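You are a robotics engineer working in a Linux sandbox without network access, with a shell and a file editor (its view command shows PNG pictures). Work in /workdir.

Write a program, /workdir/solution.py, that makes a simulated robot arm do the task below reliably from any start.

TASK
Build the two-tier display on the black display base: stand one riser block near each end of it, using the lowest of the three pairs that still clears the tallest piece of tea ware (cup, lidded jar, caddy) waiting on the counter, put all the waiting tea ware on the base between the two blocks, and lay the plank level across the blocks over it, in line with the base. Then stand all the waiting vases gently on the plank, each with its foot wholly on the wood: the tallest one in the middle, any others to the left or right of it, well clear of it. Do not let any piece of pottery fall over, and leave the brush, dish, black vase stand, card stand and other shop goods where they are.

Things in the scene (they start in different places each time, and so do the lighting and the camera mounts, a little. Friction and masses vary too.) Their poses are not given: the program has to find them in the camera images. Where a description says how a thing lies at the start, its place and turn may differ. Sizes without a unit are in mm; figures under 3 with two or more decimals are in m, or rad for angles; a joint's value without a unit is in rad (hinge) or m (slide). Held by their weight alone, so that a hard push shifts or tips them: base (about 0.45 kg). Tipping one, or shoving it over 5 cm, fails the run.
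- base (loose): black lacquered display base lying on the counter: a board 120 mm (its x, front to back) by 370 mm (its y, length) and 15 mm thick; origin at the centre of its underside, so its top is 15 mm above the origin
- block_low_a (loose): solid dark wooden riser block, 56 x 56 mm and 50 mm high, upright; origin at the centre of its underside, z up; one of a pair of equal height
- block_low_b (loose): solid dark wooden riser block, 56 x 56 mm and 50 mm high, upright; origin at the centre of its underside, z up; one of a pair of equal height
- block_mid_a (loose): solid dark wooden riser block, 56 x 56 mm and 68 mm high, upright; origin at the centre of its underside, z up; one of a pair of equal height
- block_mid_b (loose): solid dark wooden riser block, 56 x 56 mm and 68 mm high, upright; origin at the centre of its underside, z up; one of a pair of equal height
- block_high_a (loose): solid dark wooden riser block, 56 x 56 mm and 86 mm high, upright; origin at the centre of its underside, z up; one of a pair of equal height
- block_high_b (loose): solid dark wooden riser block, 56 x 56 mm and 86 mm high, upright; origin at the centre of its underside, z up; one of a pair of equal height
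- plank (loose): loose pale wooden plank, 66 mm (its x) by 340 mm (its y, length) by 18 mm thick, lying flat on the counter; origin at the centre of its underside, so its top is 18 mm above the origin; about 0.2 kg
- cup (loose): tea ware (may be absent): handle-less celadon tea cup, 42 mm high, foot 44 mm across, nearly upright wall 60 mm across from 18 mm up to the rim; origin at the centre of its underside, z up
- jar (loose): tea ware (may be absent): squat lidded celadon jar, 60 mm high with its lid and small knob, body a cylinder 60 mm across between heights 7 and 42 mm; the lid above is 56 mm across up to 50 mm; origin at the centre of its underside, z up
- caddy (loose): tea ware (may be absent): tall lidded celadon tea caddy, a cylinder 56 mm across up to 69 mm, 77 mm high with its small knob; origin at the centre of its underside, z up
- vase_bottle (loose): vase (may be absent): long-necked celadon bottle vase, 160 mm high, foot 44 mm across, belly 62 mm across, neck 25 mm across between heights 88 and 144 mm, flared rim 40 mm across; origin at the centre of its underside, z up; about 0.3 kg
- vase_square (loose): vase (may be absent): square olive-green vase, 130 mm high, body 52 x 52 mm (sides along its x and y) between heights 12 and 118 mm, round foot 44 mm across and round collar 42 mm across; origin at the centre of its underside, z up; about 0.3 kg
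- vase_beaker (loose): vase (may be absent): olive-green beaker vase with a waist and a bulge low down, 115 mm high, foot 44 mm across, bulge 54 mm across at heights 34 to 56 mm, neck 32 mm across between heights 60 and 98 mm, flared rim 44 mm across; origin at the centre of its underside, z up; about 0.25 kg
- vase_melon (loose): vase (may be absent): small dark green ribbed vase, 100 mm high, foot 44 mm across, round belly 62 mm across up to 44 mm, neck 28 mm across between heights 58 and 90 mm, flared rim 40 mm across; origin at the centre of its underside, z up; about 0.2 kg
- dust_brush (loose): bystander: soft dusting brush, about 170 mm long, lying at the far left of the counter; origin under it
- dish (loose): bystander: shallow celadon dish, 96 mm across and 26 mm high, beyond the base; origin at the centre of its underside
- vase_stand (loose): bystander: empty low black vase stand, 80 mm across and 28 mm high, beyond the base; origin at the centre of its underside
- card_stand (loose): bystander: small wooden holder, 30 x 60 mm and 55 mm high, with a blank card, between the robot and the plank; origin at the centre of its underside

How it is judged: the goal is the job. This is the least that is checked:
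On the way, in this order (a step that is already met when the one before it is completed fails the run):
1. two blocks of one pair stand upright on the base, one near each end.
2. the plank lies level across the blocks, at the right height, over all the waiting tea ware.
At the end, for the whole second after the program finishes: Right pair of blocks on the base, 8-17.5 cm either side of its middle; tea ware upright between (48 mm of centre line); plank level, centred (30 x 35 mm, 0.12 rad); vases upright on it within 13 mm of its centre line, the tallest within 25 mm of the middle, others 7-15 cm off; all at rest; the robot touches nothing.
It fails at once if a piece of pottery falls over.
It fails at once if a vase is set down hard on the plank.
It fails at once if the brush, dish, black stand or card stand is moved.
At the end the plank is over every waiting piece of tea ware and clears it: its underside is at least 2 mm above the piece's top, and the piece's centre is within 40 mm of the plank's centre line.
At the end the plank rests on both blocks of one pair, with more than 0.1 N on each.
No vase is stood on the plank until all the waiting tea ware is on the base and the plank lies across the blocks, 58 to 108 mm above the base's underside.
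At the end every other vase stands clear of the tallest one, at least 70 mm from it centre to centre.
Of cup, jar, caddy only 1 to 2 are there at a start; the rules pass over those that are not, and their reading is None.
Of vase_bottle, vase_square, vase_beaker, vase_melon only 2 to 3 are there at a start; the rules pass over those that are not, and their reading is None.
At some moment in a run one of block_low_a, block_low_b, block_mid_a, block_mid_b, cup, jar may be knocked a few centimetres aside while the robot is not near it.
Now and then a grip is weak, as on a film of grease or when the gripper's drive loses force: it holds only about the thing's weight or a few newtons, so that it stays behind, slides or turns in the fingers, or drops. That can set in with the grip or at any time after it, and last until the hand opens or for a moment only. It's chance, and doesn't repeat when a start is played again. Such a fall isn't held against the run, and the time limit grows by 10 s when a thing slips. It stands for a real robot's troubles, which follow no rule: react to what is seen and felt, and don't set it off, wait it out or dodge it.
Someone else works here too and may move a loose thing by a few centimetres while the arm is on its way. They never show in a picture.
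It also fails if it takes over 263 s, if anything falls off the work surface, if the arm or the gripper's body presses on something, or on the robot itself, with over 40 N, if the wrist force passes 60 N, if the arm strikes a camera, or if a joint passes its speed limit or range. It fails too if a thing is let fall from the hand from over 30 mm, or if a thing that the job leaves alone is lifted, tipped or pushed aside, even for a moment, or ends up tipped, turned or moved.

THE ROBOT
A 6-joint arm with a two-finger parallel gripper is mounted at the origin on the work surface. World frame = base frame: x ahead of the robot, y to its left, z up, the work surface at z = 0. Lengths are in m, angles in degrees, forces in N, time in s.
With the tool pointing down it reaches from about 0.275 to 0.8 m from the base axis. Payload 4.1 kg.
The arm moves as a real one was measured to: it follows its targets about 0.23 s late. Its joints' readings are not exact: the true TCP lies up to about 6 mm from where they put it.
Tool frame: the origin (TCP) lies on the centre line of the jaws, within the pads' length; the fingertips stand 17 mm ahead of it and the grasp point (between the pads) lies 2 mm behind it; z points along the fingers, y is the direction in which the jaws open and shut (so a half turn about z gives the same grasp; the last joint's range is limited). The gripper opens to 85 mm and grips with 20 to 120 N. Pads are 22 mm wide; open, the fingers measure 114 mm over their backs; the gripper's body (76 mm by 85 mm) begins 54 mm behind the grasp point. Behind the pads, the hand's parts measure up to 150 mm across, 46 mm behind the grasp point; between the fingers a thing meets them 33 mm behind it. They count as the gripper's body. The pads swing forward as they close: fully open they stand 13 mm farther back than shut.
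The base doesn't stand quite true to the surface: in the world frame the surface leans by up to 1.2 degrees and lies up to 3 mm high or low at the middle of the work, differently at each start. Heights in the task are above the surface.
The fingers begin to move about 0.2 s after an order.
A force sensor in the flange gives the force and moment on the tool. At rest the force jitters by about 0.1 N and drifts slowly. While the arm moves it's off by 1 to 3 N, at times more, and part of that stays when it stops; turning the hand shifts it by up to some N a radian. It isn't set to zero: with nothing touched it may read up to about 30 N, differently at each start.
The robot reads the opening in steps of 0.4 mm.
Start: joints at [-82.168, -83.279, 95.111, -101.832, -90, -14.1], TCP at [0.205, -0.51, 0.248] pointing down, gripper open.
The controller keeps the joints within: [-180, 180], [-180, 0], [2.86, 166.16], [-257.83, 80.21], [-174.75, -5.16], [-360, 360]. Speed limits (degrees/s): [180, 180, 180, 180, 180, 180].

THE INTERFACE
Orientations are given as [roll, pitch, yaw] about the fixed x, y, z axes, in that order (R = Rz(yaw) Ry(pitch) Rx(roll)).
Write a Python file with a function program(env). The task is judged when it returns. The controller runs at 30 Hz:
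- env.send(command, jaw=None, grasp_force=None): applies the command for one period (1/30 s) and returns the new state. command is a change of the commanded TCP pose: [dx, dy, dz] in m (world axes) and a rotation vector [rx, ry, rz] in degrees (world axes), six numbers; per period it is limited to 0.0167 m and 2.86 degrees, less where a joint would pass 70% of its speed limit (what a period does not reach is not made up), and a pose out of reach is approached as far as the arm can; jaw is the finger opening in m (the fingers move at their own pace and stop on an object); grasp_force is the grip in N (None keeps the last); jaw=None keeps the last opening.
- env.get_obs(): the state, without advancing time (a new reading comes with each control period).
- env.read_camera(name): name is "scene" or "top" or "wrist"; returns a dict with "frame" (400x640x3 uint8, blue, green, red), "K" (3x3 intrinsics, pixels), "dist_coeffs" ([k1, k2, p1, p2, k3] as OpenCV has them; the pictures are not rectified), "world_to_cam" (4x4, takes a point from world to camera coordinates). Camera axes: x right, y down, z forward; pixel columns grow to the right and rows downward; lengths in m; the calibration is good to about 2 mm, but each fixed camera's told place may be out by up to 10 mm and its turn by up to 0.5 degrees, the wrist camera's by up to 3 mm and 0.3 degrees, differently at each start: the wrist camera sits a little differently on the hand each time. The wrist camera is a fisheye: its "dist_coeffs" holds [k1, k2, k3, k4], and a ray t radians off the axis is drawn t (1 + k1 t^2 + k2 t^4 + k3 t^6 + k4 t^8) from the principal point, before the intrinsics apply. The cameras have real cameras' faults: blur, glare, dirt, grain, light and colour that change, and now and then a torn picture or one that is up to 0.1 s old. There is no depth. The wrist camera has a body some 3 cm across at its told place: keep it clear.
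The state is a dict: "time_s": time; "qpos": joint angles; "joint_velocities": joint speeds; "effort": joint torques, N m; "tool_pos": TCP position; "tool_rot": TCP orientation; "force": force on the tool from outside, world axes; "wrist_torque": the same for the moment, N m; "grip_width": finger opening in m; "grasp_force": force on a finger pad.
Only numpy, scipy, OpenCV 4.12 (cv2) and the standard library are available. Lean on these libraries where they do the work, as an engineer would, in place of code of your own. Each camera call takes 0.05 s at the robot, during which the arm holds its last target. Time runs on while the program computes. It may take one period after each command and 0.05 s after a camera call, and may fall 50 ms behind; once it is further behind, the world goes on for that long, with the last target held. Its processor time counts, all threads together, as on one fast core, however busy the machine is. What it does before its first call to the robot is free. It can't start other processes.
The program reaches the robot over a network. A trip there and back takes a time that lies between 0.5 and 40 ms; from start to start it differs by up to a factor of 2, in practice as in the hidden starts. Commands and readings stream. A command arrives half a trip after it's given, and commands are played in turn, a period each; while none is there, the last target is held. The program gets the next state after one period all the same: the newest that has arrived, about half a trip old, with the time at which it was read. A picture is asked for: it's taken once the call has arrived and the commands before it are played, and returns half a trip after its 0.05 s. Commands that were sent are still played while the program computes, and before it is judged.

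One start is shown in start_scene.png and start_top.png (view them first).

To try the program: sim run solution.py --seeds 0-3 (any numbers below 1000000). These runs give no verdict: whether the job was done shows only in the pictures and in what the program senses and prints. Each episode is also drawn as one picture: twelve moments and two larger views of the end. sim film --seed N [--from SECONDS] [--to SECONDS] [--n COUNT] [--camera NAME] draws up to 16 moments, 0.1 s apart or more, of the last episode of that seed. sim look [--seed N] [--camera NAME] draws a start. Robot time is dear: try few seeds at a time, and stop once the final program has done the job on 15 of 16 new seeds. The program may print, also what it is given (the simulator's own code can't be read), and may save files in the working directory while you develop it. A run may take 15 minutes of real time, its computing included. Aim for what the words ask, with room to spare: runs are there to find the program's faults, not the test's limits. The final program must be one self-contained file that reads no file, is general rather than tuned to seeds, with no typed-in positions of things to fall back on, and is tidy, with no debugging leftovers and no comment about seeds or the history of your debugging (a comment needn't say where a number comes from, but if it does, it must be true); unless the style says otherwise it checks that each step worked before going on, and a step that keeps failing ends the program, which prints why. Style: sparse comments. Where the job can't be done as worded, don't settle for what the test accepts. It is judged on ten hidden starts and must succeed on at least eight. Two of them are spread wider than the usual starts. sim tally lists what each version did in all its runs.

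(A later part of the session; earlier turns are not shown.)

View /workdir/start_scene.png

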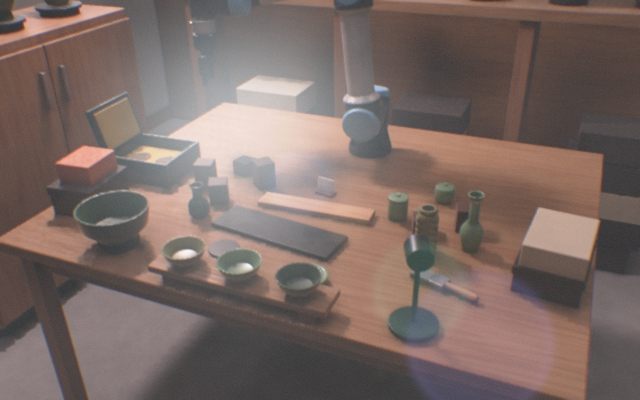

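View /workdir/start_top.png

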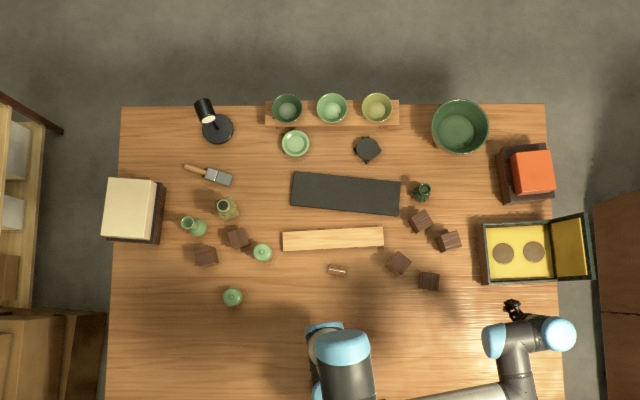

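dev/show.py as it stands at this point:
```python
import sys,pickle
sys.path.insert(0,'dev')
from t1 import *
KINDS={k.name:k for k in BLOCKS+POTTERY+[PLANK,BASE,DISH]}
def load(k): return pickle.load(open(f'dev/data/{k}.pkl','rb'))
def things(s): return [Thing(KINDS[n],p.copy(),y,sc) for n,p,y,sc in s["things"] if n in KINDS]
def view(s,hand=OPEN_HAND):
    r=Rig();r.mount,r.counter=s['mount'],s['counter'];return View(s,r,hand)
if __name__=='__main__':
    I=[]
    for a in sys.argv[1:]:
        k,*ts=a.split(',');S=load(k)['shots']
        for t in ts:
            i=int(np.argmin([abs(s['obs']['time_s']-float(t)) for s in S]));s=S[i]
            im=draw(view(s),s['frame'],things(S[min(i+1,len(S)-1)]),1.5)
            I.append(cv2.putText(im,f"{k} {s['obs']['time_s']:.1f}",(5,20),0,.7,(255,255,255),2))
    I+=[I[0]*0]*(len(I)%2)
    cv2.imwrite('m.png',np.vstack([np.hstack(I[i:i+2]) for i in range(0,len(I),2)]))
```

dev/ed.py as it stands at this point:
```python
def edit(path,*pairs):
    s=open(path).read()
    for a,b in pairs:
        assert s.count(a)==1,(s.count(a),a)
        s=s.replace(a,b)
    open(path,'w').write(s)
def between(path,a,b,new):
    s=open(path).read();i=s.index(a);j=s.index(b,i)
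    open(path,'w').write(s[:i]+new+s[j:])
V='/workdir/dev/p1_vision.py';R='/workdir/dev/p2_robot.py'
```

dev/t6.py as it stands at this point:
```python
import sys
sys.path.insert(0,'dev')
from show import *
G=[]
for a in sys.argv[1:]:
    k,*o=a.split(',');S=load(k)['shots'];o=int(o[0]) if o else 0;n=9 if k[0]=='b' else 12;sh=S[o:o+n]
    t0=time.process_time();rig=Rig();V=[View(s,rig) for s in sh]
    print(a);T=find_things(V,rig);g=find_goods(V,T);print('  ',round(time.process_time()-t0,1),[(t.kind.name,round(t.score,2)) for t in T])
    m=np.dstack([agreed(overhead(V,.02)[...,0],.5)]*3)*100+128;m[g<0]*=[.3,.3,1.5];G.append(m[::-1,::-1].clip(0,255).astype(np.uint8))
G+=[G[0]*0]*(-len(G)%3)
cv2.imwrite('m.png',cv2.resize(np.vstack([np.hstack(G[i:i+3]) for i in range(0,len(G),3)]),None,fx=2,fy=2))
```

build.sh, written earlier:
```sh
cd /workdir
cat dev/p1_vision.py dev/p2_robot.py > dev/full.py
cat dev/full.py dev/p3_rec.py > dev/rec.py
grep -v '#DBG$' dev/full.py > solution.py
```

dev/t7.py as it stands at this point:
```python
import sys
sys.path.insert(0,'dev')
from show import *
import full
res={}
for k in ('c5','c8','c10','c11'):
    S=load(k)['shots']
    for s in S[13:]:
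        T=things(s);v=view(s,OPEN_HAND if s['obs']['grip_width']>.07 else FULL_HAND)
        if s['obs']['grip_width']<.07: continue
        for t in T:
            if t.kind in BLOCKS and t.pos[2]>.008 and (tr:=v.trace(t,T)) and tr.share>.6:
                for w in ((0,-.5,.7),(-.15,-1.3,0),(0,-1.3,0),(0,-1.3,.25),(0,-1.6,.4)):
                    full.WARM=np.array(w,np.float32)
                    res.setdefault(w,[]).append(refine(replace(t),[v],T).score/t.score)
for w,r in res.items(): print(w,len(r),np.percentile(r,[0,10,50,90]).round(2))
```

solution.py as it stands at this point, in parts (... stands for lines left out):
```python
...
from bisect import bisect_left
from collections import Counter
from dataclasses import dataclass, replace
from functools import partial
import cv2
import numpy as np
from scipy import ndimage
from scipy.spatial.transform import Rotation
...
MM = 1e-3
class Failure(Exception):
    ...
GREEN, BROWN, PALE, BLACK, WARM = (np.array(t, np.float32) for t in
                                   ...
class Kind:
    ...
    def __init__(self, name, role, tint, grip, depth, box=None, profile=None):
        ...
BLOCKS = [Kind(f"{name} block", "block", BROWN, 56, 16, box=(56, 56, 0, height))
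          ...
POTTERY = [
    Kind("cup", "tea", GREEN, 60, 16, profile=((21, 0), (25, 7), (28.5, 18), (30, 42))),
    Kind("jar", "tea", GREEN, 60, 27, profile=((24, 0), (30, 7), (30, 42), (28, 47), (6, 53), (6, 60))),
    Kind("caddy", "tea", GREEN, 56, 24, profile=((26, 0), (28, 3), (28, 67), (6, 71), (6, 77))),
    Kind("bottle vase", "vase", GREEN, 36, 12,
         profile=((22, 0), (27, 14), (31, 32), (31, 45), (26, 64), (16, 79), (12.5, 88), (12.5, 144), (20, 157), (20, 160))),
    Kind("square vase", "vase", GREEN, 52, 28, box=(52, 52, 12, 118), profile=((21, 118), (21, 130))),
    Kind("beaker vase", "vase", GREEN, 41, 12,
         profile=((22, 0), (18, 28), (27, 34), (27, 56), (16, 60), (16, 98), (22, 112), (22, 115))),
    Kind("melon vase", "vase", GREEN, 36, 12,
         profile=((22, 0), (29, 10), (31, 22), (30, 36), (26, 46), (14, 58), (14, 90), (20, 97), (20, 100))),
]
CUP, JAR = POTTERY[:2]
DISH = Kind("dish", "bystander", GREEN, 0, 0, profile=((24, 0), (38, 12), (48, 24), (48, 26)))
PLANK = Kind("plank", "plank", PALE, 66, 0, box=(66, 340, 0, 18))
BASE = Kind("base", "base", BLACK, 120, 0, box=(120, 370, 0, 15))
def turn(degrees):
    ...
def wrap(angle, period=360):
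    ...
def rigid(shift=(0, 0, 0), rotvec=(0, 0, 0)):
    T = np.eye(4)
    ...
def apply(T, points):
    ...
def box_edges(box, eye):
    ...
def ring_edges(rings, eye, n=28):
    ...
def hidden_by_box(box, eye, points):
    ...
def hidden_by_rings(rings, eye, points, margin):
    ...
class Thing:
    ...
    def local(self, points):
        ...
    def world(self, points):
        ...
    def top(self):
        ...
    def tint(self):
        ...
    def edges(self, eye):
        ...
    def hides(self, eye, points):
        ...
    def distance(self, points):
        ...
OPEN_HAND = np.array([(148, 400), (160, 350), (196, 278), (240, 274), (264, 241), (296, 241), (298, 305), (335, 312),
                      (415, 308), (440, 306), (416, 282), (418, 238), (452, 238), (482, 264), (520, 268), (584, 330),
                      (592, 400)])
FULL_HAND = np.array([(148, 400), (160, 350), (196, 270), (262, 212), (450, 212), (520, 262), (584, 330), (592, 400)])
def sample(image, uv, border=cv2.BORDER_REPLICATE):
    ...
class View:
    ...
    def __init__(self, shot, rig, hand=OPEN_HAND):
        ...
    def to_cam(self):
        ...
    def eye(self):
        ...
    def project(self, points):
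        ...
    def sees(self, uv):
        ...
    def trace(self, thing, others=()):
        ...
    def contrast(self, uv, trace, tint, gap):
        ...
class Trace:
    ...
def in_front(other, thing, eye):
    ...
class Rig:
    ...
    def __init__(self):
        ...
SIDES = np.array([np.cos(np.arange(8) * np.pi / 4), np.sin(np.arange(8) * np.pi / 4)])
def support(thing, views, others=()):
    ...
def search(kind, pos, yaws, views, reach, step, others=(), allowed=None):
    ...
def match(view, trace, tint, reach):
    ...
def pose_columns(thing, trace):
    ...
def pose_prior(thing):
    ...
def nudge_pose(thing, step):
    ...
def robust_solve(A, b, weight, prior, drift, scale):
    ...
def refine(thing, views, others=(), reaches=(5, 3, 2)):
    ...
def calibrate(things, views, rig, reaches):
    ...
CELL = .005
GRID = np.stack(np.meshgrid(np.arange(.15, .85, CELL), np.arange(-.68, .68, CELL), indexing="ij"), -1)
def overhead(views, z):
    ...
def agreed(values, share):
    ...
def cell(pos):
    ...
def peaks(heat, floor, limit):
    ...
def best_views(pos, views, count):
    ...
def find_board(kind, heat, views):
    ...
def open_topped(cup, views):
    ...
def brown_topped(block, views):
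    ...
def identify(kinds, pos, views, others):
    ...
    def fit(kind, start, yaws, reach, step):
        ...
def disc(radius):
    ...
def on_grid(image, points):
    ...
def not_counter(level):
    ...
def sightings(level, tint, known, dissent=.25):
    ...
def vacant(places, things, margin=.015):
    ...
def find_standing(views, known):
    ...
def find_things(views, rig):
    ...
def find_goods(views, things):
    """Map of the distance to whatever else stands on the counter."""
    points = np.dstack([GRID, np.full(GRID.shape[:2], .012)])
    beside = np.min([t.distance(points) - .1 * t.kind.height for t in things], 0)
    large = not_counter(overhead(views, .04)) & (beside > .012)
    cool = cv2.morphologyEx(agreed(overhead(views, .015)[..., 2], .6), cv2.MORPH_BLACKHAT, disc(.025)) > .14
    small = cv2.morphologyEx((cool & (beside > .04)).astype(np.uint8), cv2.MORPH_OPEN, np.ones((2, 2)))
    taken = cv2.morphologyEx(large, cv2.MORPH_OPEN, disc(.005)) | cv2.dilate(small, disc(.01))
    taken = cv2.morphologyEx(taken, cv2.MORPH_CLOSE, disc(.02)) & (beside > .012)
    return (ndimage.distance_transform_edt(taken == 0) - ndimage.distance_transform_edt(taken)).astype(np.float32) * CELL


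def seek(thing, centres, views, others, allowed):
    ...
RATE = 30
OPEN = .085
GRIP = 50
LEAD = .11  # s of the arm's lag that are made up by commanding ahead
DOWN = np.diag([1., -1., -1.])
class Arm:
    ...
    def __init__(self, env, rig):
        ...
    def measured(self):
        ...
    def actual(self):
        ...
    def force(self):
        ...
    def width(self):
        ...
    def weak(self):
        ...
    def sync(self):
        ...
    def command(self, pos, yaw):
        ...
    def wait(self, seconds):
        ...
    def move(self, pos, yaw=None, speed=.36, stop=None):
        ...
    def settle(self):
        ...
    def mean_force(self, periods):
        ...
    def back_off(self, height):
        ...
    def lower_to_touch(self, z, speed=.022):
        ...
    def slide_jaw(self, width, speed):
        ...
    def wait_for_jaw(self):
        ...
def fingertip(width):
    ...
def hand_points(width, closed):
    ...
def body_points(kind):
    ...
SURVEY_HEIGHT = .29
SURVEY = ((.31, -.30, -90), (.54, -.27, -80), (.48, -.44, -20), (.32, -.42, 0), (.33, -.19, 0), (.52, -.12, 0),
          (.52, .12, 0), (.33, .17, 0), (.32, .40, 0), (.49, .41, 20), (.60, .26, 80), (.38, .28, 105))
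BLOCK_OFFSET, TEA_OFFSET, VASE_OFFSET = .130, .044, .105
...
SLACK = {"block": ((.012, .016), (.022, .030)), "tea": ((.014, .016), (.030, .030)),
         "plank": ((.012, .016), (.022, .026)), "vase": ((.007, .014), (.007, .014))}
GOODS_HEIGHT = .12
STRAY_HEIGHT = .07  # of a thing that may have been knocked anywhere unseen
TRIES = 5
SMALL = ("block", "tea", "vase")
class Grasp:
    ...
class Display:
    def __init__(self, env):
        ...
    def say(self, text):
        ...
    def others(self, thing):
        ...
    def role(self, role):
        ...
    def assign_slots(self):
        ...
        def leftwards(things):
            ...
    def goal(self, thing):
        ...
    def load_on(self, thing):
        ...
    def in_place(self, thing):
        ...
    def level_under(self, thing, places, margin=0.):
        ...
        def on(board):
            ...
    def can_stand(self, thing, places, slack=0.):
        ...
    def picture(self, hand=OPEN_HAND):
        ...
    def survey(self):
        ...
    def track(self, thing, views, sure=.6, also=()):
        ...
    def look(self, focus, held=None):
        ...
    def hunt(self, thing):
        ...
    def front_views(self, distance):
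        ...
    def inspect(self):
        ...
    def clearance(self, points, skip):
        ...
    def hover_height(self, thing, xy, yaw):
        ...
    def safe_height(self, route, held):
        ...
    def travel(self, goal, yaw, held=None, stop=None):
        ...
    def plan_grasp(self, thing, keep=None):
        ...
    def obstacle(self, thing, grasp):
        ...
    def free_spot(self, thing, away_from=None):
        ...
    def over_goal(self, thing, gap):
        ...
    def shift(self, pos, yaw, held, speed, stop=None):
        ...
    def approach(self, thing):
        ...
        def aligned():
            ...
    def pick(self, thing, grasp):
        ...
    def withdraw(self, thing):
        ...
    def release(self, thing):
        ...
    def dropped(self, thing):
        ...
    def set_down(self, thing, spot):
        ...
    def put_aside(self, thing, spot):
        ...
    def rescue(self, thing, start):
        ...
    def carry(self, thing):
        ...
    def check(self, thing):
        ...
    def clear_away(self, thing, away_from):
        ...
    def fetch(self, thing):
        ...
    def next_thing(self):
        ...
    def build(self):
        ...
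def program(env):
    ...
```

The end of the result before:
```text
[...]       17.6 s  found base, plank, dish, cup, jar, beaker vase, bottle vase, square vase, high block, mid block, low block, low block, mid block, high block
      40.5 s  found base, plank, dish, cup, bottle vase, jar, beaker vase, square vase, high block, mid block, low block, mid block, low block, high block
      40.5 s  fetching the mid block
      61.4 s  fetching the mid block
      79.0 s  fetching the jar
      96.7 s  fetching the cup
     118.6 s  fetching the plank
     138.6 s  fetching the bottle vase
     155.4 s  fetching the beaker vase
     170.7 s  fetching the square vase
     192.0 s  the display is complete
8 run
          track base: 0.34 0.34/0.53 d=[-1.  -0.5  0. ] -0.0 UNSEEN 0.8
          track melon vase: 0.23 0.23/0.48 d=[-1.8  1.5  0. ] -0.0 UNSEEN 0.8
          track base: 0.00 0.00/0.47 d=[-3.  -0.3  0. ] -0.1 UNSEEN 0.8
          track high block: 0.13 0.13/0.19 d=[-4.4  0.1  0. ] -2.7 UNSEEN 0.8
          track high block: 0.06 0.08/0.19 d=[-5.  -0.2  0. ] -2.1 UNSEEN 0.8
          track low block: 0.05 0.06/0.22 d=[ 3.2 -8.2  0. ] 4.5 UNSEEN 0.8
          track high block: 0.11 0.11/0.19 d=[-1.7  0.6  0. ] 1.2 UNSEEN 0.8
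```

```bash
cd /workdir; awk '/^seed 26: /,/saved/' dev/log_f.txt | head -44 | cut -c1-700; grep -B6 -A3 "base: 0.00" dev/log_f.txt; ls pics | tail -12; python3 - <<'E'
import cv2,numpy as np,pickle,glob
S=pickle.load(open('dev/data/f26.pkl','rb'))['shots']
I=[s['frame'] for s in S[:12]]
cv2.imwrite('m.png',np.vstack([np.hstack(I[i:i+3]) for i in range(0,12,3)]))
I=[]
for k in (12,19,21,22,23,24,25,26):
    f=pickle.load(open(f'dev/data/f{k}.pkl','rb'))['shots'][-2]['frame']
    f=np.clip(f*(130/np.median(f)),0,255).astype(np.uint8)
    y=pickle.load(open(f'dev/data/f{k}.pkl','rb'))['shots'][-2]['obs']['tool_rot'][2]
    f=cv2.rotate(f[:,400:],cv2.ROTATE_90_COUNTERCLOCKWISE) if y>0 else cv2.rotate(f[:,:240],cv2.ROTATE_90_CLOCKWISE)
    I.append(cv2.resize(f,None,fx=1.2,fy=1.2))
cv2.imwrite('m2.png',np.vstack([np.hstack(I[i:i+4]) for i in (0,4)]))
E
```

View /workdir/m.png

View /workdir/m2.png

```text
seed 26: ran (193.58 s, 13.53 s of it while the program computed)
  peaks (forces smoothed over 0.04 s; joint_speed as a share of its limit): {'wrist_N': 19.25, 'joint_speed': 0.52}; upsets: ['block_low_a knocked at 52.8 s']
  printed:
          fits jar 0.49,-0.42 0.53 | cup 0.41,0.43 0.62 | dish 0.81,0.07 0.69 | bottle 0.51,0.49 0.51 | beaker 0.64,-0.29 0.52 | jar 0.36,-0.64 0.22 | square 0.63,0.31 0.50
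          fits cup 0.41,0.43 0.68 | bottle 0.51,0.49 0.61 | square 0.63,0.31 0.55 | jar 0.49,-0.42 0.63 | square 0.63,0.31 0.49 | jar 0.49,-0.42 0.61 | beaker 0.64,-0.29 0.55 | beaker 0.64,-0.29 0.55
          fits low bl 0.32,-0.35 0.16 | mid bl 0.32,-0.35 0.19 | high b 0.32,-0.35 0.28 | low bl 0.53,0.28 0.10 | mid bl 0.53,0.28 0.13 | high b 0.53,0.28 0.21 | low bl 0.39,0.25 0.25 | mid bl 0.39,0.25 0.16 | high b 0.39,0.25 0.13 | low bl 0.60,0.39 0.17 | mid bl 0.60,0.39 0.27 | high b 0.60,0.39 0.16 | low bl 0.51,-0.29 0.15 | mid bl 0.51,-0.29 0.24 | high b 0.51,-0.29 0.12 | low bl 0.39,-0.28 0.25 | mid bl 0.39,-0.28 0.14 | mid bl 0.56,-0.11 0.10 | mid bl 0.51,-0.48 0.11 | low bl 0.82,-0.03 0.11 | high b 0.57,0.10 0.09 | low bl 0.42,-0.01 0.11 | low bl 0.74,0.02 0.11 | high b 0.72,0.08 0.11
      17.6 s  found base, plank, dish, cup, jar, beaker vase, bottle vase, square vase, high block, mid block, low block, low block, mid block, high block
           base [ 0.657 -0.045  0.   ] -2.5 0.43
           plank [0.492 0.029 0.   ] -2.7 0.49
           dish [0.806 0.07  0.   ] -0.0 0.69
           cup [0.414 0.43  0.   ] -0.0 0.63
           jar [ 0.489 -0.423  0.   ] 0.0 0.54
           beaker vase [ 0.639 -0.292  0.   ] -0.0 0.54
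           bottle vase [0.512 0.492 0.   ] 0.0 0.53
           square vase [0.632 0.306 0.   ] 8.0 0.51
           high block [ 0.316 -0.348  0.   ] 45.9 0.28
           mid block [0.598 0.395 0.   ] 5.5 0.27
           low block [ 0.394 -0.277  0.   ] 47.7 0.25
           low block [0.387 0.245 0.   ] 73.7 0.25
           mid block [ 0.512 -0.288  0.   ] 11.3 0.23
           high block [0.534 0.277 0.   ] 50.7 0.21
           [-3.4  3.4  1.4] [ 0.01  0.2  -0.09]
           [ 0.  -0.  -3.1] [-0.33 -0.43  0.  ]
          fits jar 0.49,-0.42 0.52 | dish 0.81,0.07 0.68 | cup 0.41,0.43 0.62 | bottle 0.51,0.49 0.53 | beaker 0.64,-0.29 0.51 | square 0.63,0.31 0.48
          fits bottle 0.51,0.49 0.62 | cup 0.41,0.43 0.66 | square 0.63,0.31 0.49 | caddy 0.49,-0.42 0.33 | caddy 0.49,-0.42 0.34 | square 0.63,0.31 0.49 | beaker 0.64,-0.29 0.55
          fits low bl 0.32,-0.35 0.18 | mid bl 0.31,-0.35 0.21 | high b 0.32,-0.35 0.35 | low bl 0.51,-0.29 0.14 | mid bl 0.51,-0.29 0.23 | high b 0.51,-0.29 0.12 | low bl 0.39,-0.28 0.26 | mid bl 0.39,-0.28 0.16 | low bl 0.60,0.40 0.18 | mid bl 0.60,0.39 0.27 | high b 0.60,0.39 0.15 | high b 0.56,-0.11 0.08 | low bl 0.54,0.28 0.09 | mid bl 0.53,0.28 0.11 | high b 0.53,0.28 0.21 | low bl 0.39,0.25 0.23 | mid bl 0.39,0.25 0.12 | high b 0.40,0.25 0.11 | high b 0.52,-0.48 0.10 | high b 0.75,-0.07 0.11 | low bl 0.42,-0.00 0.10 | low bl 0.57,0.06 0.08 | mid bl 0.44,0.68 0.09 | high b 0.56,-0.06 0.08 | high b 0.48,0.56 0.09
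      40.5 s  found base, plank, dish, cup, bottle vase, jar, beaker vase, square vase, high block, mid block, low block, mid block, low block, high block
           base [ 0.657 -0.045  0.   ] -2.5 0.41
           plank [0.492 0.029 0.   ] -2.7 0.49
           dish [0.806 0.069 0.   ] -0.0 0.67
           cup [0.414 0.43  0.   ] 0.0 0.63
           bottle vase [0.512 0.492 0.   ] 0.0 0.55
           jar [ 0.489 -0.423  0.   ] -0.0 0.54
           beaker vase [ 0.639 -0.292  0.   ] 0.0 0.53
           square vase [0.632 0.306 0.   ] 7.8 0.49
           high block [ 0.316 -0.347  0.   ] 45.7 0.35
           mid block [0.598 0.395 0.   ] 5.2 0.26
           low block [ 0.394 -0.278  0.   ] 47.4 0.26
           mid block [ 0.513 -0.288  0.   ] 11.4 0.23
           low block [0.387 0.245 0.   ] 73.3 0.22
           high block [0.534 0.277 0.   ] 50.7 0.19
           [-3.5  3.9  1.4] [ 0.1   0.22 -0.09]
           [-0.  -0.  -2.7] [-0.31 -0.37  0.  ]
      40.5 s  fetching the mid block
          track cup: 0.65 0.65/0.69 d=[-1.   0.4  0. ] 0.0
          track low block: 0.46 0.46/0.47 d=[-0.6  0.2  0. ] -0.1
          grasp -84 0.080 [0.    0.    0.018] room 0.029 fingers 0.022 goods 0.006
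          touch at 0.5 mm, push 7.2
          then 0.5 mm, push 6.6
          closed 0.0648 force 52.8 dF [-0.945 -1.492  8.638]
          track base: 0.00 0.00/0.47 d=[-3.  -0.3  0. ] -0.1 UNSEEN 0.8
          touch at 0.8 mm, push 4.1
          then 0.7 mm, push 3.1
          track plank: 0.75 0.75/0.59 d=[-0.1  0.5  0. ] 0.0
film_9_0.png
film_9_1.png
look_1.png
look_2.png
look_3.png
look_4.png
look_5.png
look_6.png
look_7.png
look_8.png
look_9.png
part_0_12.png
```

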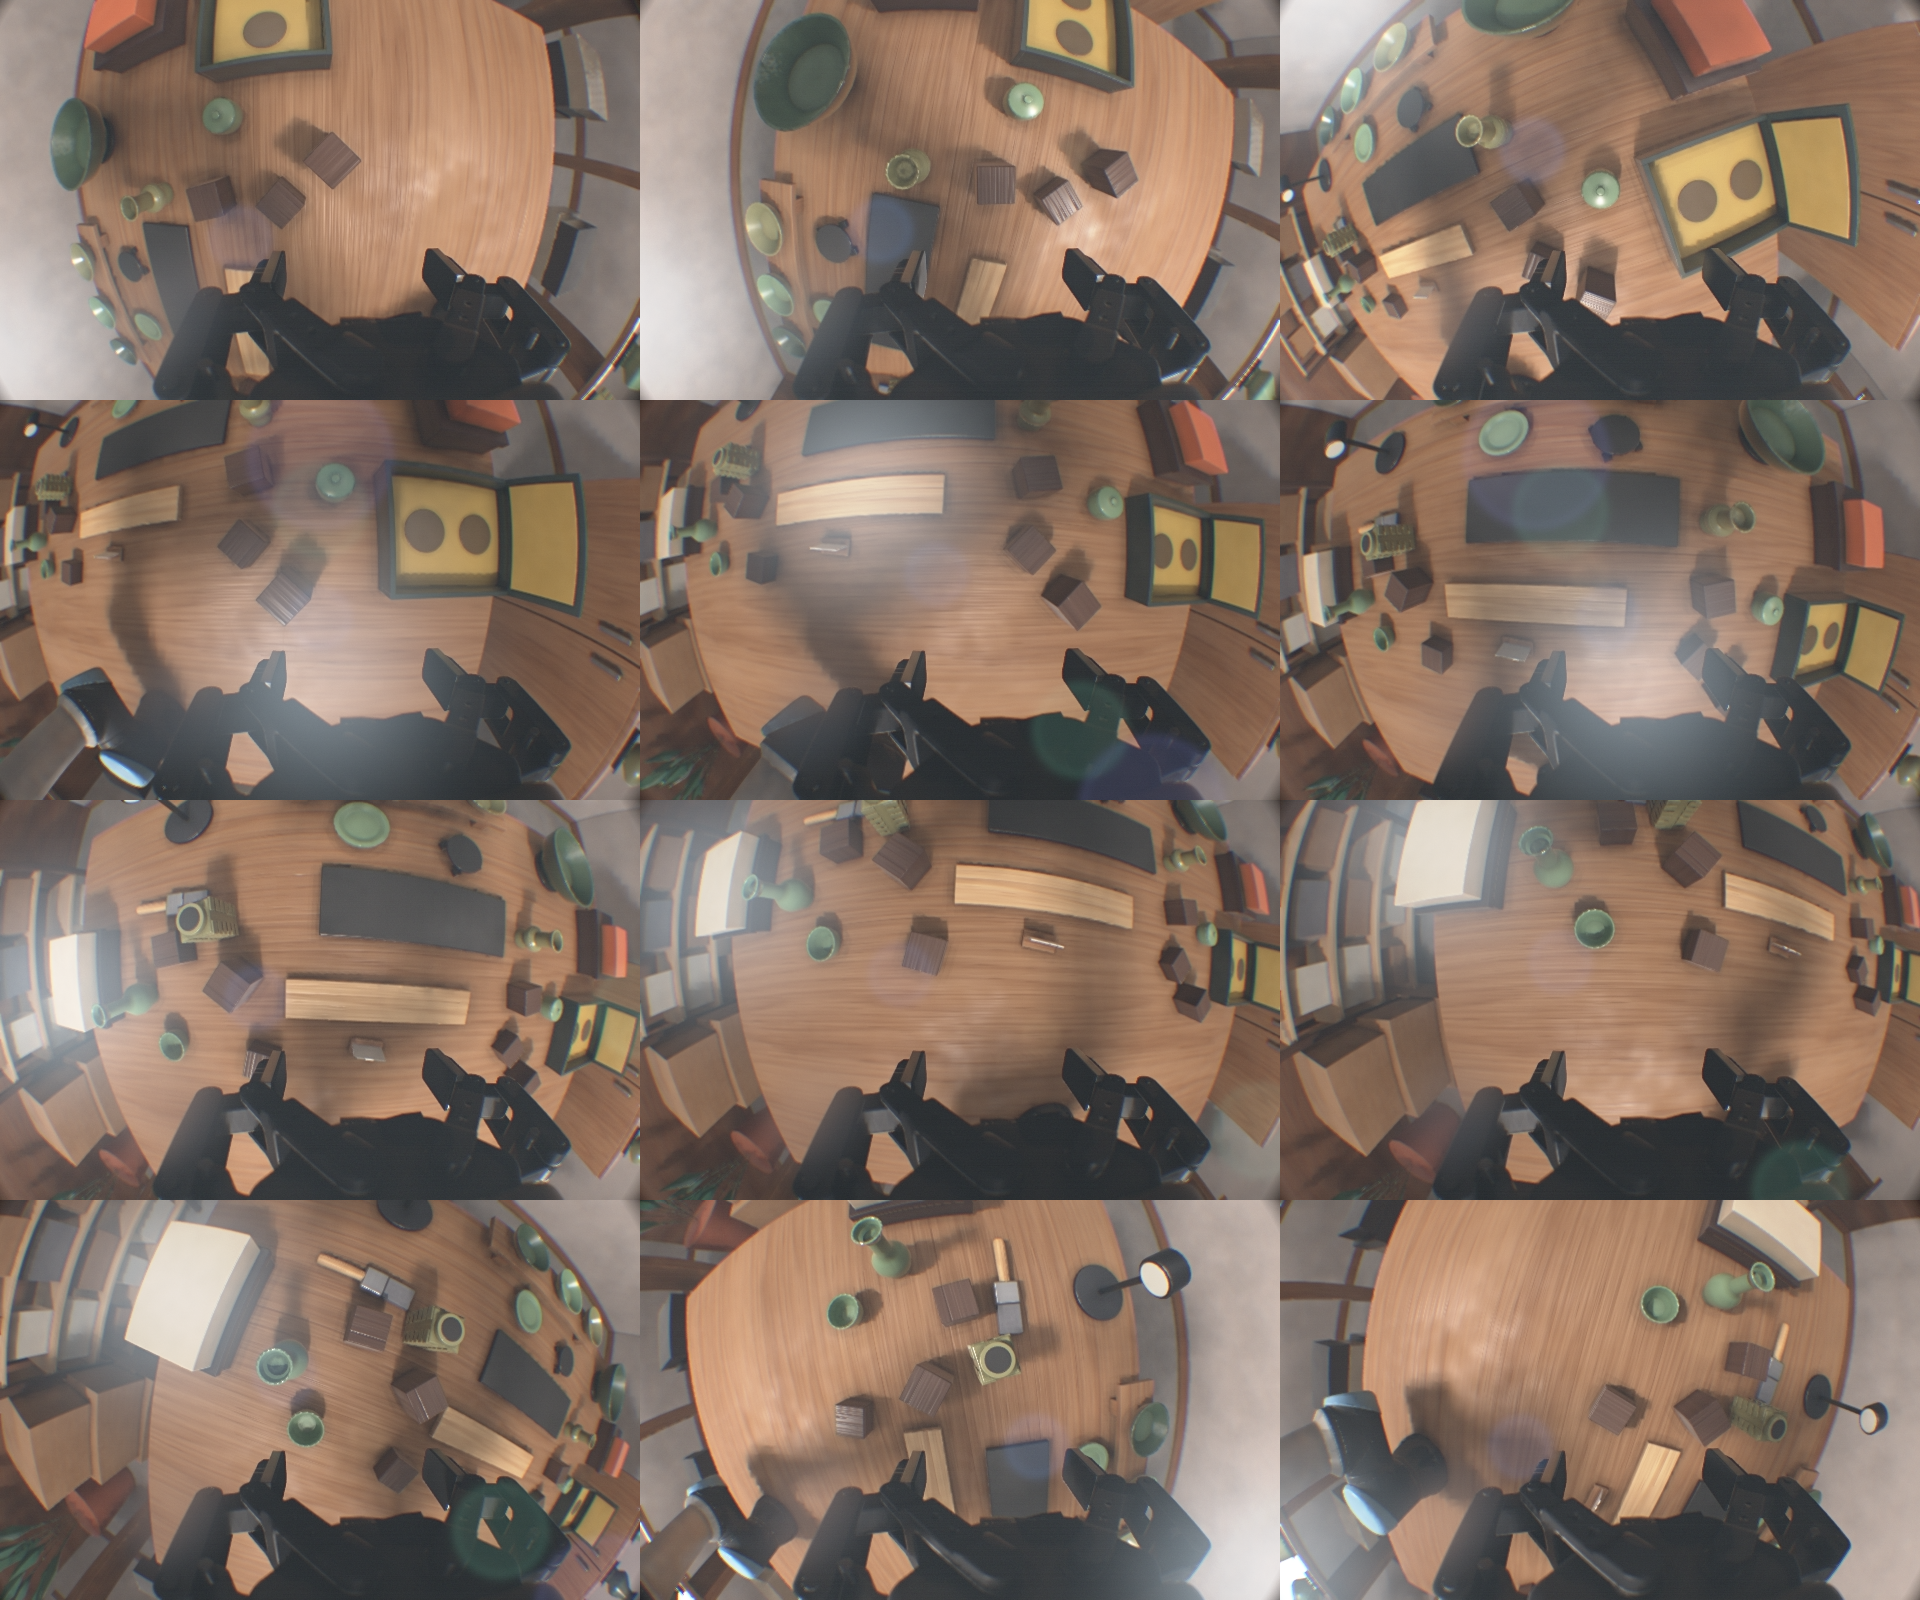

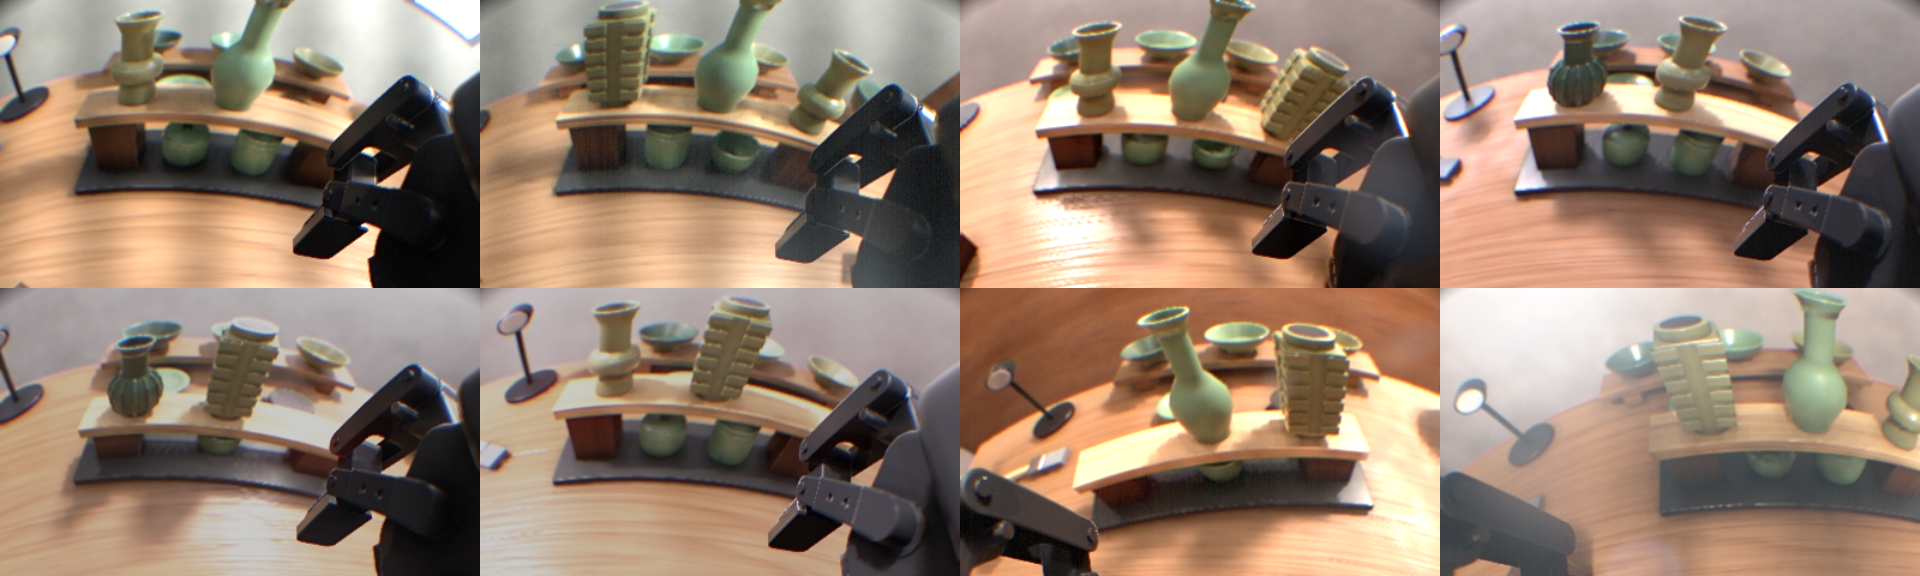

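```bash
cd /workdir; cat > dev/t11.py <<'E'
import sys,io,contextlib
sys.path.insert(0,'dev')
from show import *
import full
w=eval(sys.argv[1]);full.BROWN[:]=w
out=[]
for k in ('f26','f25','f23','f12','f19','d9','d15','c11','e18','e20','d14'):
    S=load(k)['shots'];rig=Rig();V=[View(s,rig) for s in S[:12]]
    fits=[];oi=full.identify
    def idf(kinds,*a):
        r=oi(kinds,*a)
        if kinds is BLOCKS: fits.extend(r)
        return r
    full.identify=idf
    with contextlib.redirect_stdout(io.StringIO()): T=find_things(V,rig)
    full.identify=oi
    B=[t for t in T if t.kind in BLOCKS]
    false=max([f.score for f in fits if min(np.linalg.norm(f.pos-b.pos) for b in B)>.04],default=0)
    ratio=max(max([f.score for f in fits if f.kind is not b.kind and np.linalg.norm(f.pos-b.pos)<.04],default=0)/b.score for b in B)
    out.append(f"{k}:{len(B)} {min(b.score for b in B):.2f}/{false:.2f}/{ratio:.2f}")
print(w,'  '.join(out))
E
export OMP_NUM_THREADS=1; for w in "(-.15,-1.3,0)" "(-.25,-2.2,0)" "(-.4,-2.2,0)" "(-.3,-3,-.2)"; do python3 dev/t11.py "$w" & done; wait
cd dev; python3 - <<'E'
from ed import *
between(V,"    cool = cv2","    taken = cv2.morphologyEx(large",'''    low = overhead(views, .015)
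    cool = cv2.morphologyEx(agreed(low[..., 2], .6), cv2.MORPH_BLACKHAT, disc(.025)) > .14
    pale = cv2.morphologyEx(agreed(low @ PALE, .4), cv2.MORPH_TOPHAT, disc(.015)) > .25
    small = cv2.morphologyEx(((cool | pale) & (beside > .025)).astype(np.uint8), cv2.MORPH_OPEN, np.ones((2, 2)))
''')
E
sh build.sh; cd ..; python3 dev/t6.py f26 f25 f23 f12 f19 d9 d15 c11 e18 >/dev/null
```

View /workdir/m.png

```text
(-0.15, -1.3, 0) f26:6 0.21/0.11/0.67  f25:6 0.41/0.12/0.66  f23:6 0.29/0.23/0.72  f12:6 0.26/0.20/0.71  f19:6 0.39/0.15/0.69  d9:6 0.32/0.11/0.62  d15:6 0.41/0.18/0.65  c11:6 0.34/0.17/0.64  e18:6 0.29/0.16/0.86  e20:6 0.37/0.18/0.71  d14:6 0.27/0.12/0.78
(-0.3, -3, -0.2) f26:6 0.26/0.14/0.66  f25:6 0.50/0.18/0.65  f23:6 0.35/0.25/0.74  f12:6 0.31/0.22/0.70  f19:6 0.47/0.16/0.73  d9:6 0.39/0.10/0.63  d15:6 0.48/0.21/0.63  c11:6 0.42/0.19/0.66  e18:6 0.36/0.18/0.86  e20:6 0.44/0.21/0.70  d14:6 0.33/0.15/0.77
(-0.25, -2.2, 0) f26:6 0.23/0.13/0.67  f25:6 0.47/0.13/0.66  f23:6 0.33/0.23/0.73  f12:6 0.29/0.21/0.71  f19:6 0.44/0.15/0.71  d9:6 0.36/0.11/0.62  d15:6 0.46/0.20/0.64  c11:6 0.39/0.17/0.65  e18:6 0.34/0.17/0.86  e20:6 0.42/0.19/0.70  d14:6 0.30/0.14/0.79
(-0.4, -2.2, 0) f26:6 0.23/0.13/0.68  f25:6 0.46/0.13/0.67  f23:6 0.33/0.23/0.73  f12:6 0.30/0.20/0.72  f19:6 0.44/0.16/0.73  d9:6 0.37/0.12/0.62  d15:6 0.46/0.20/0.64  c11:6 0.39/0.18/0.65  e18:6 0.34/0.17/0.86  e20:6 0.42/0.20/0.70  d14:6 0.30/0.14/0.80
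```

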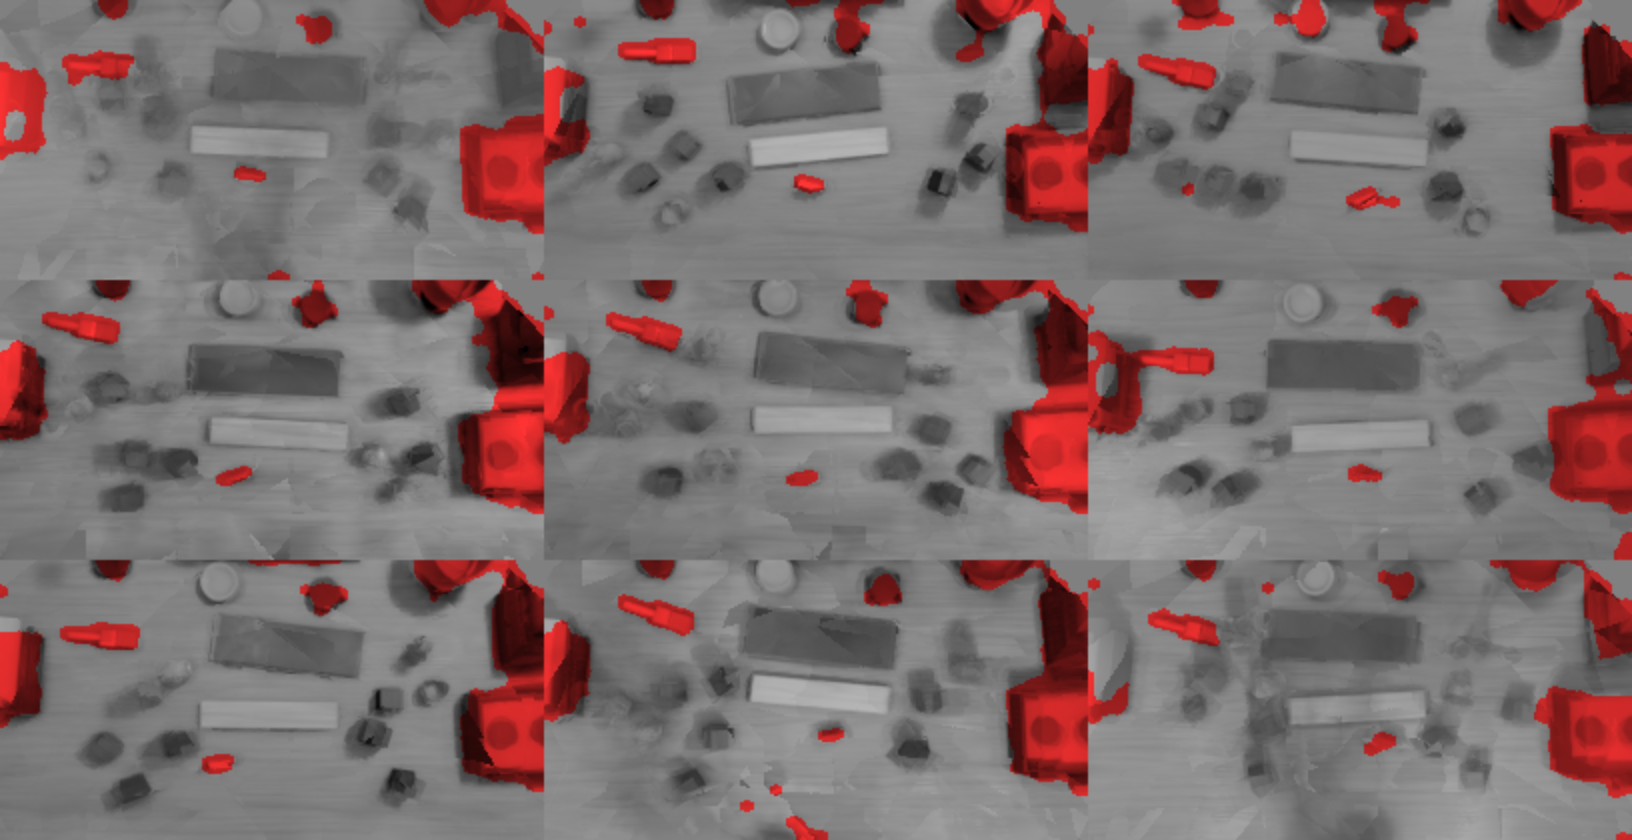

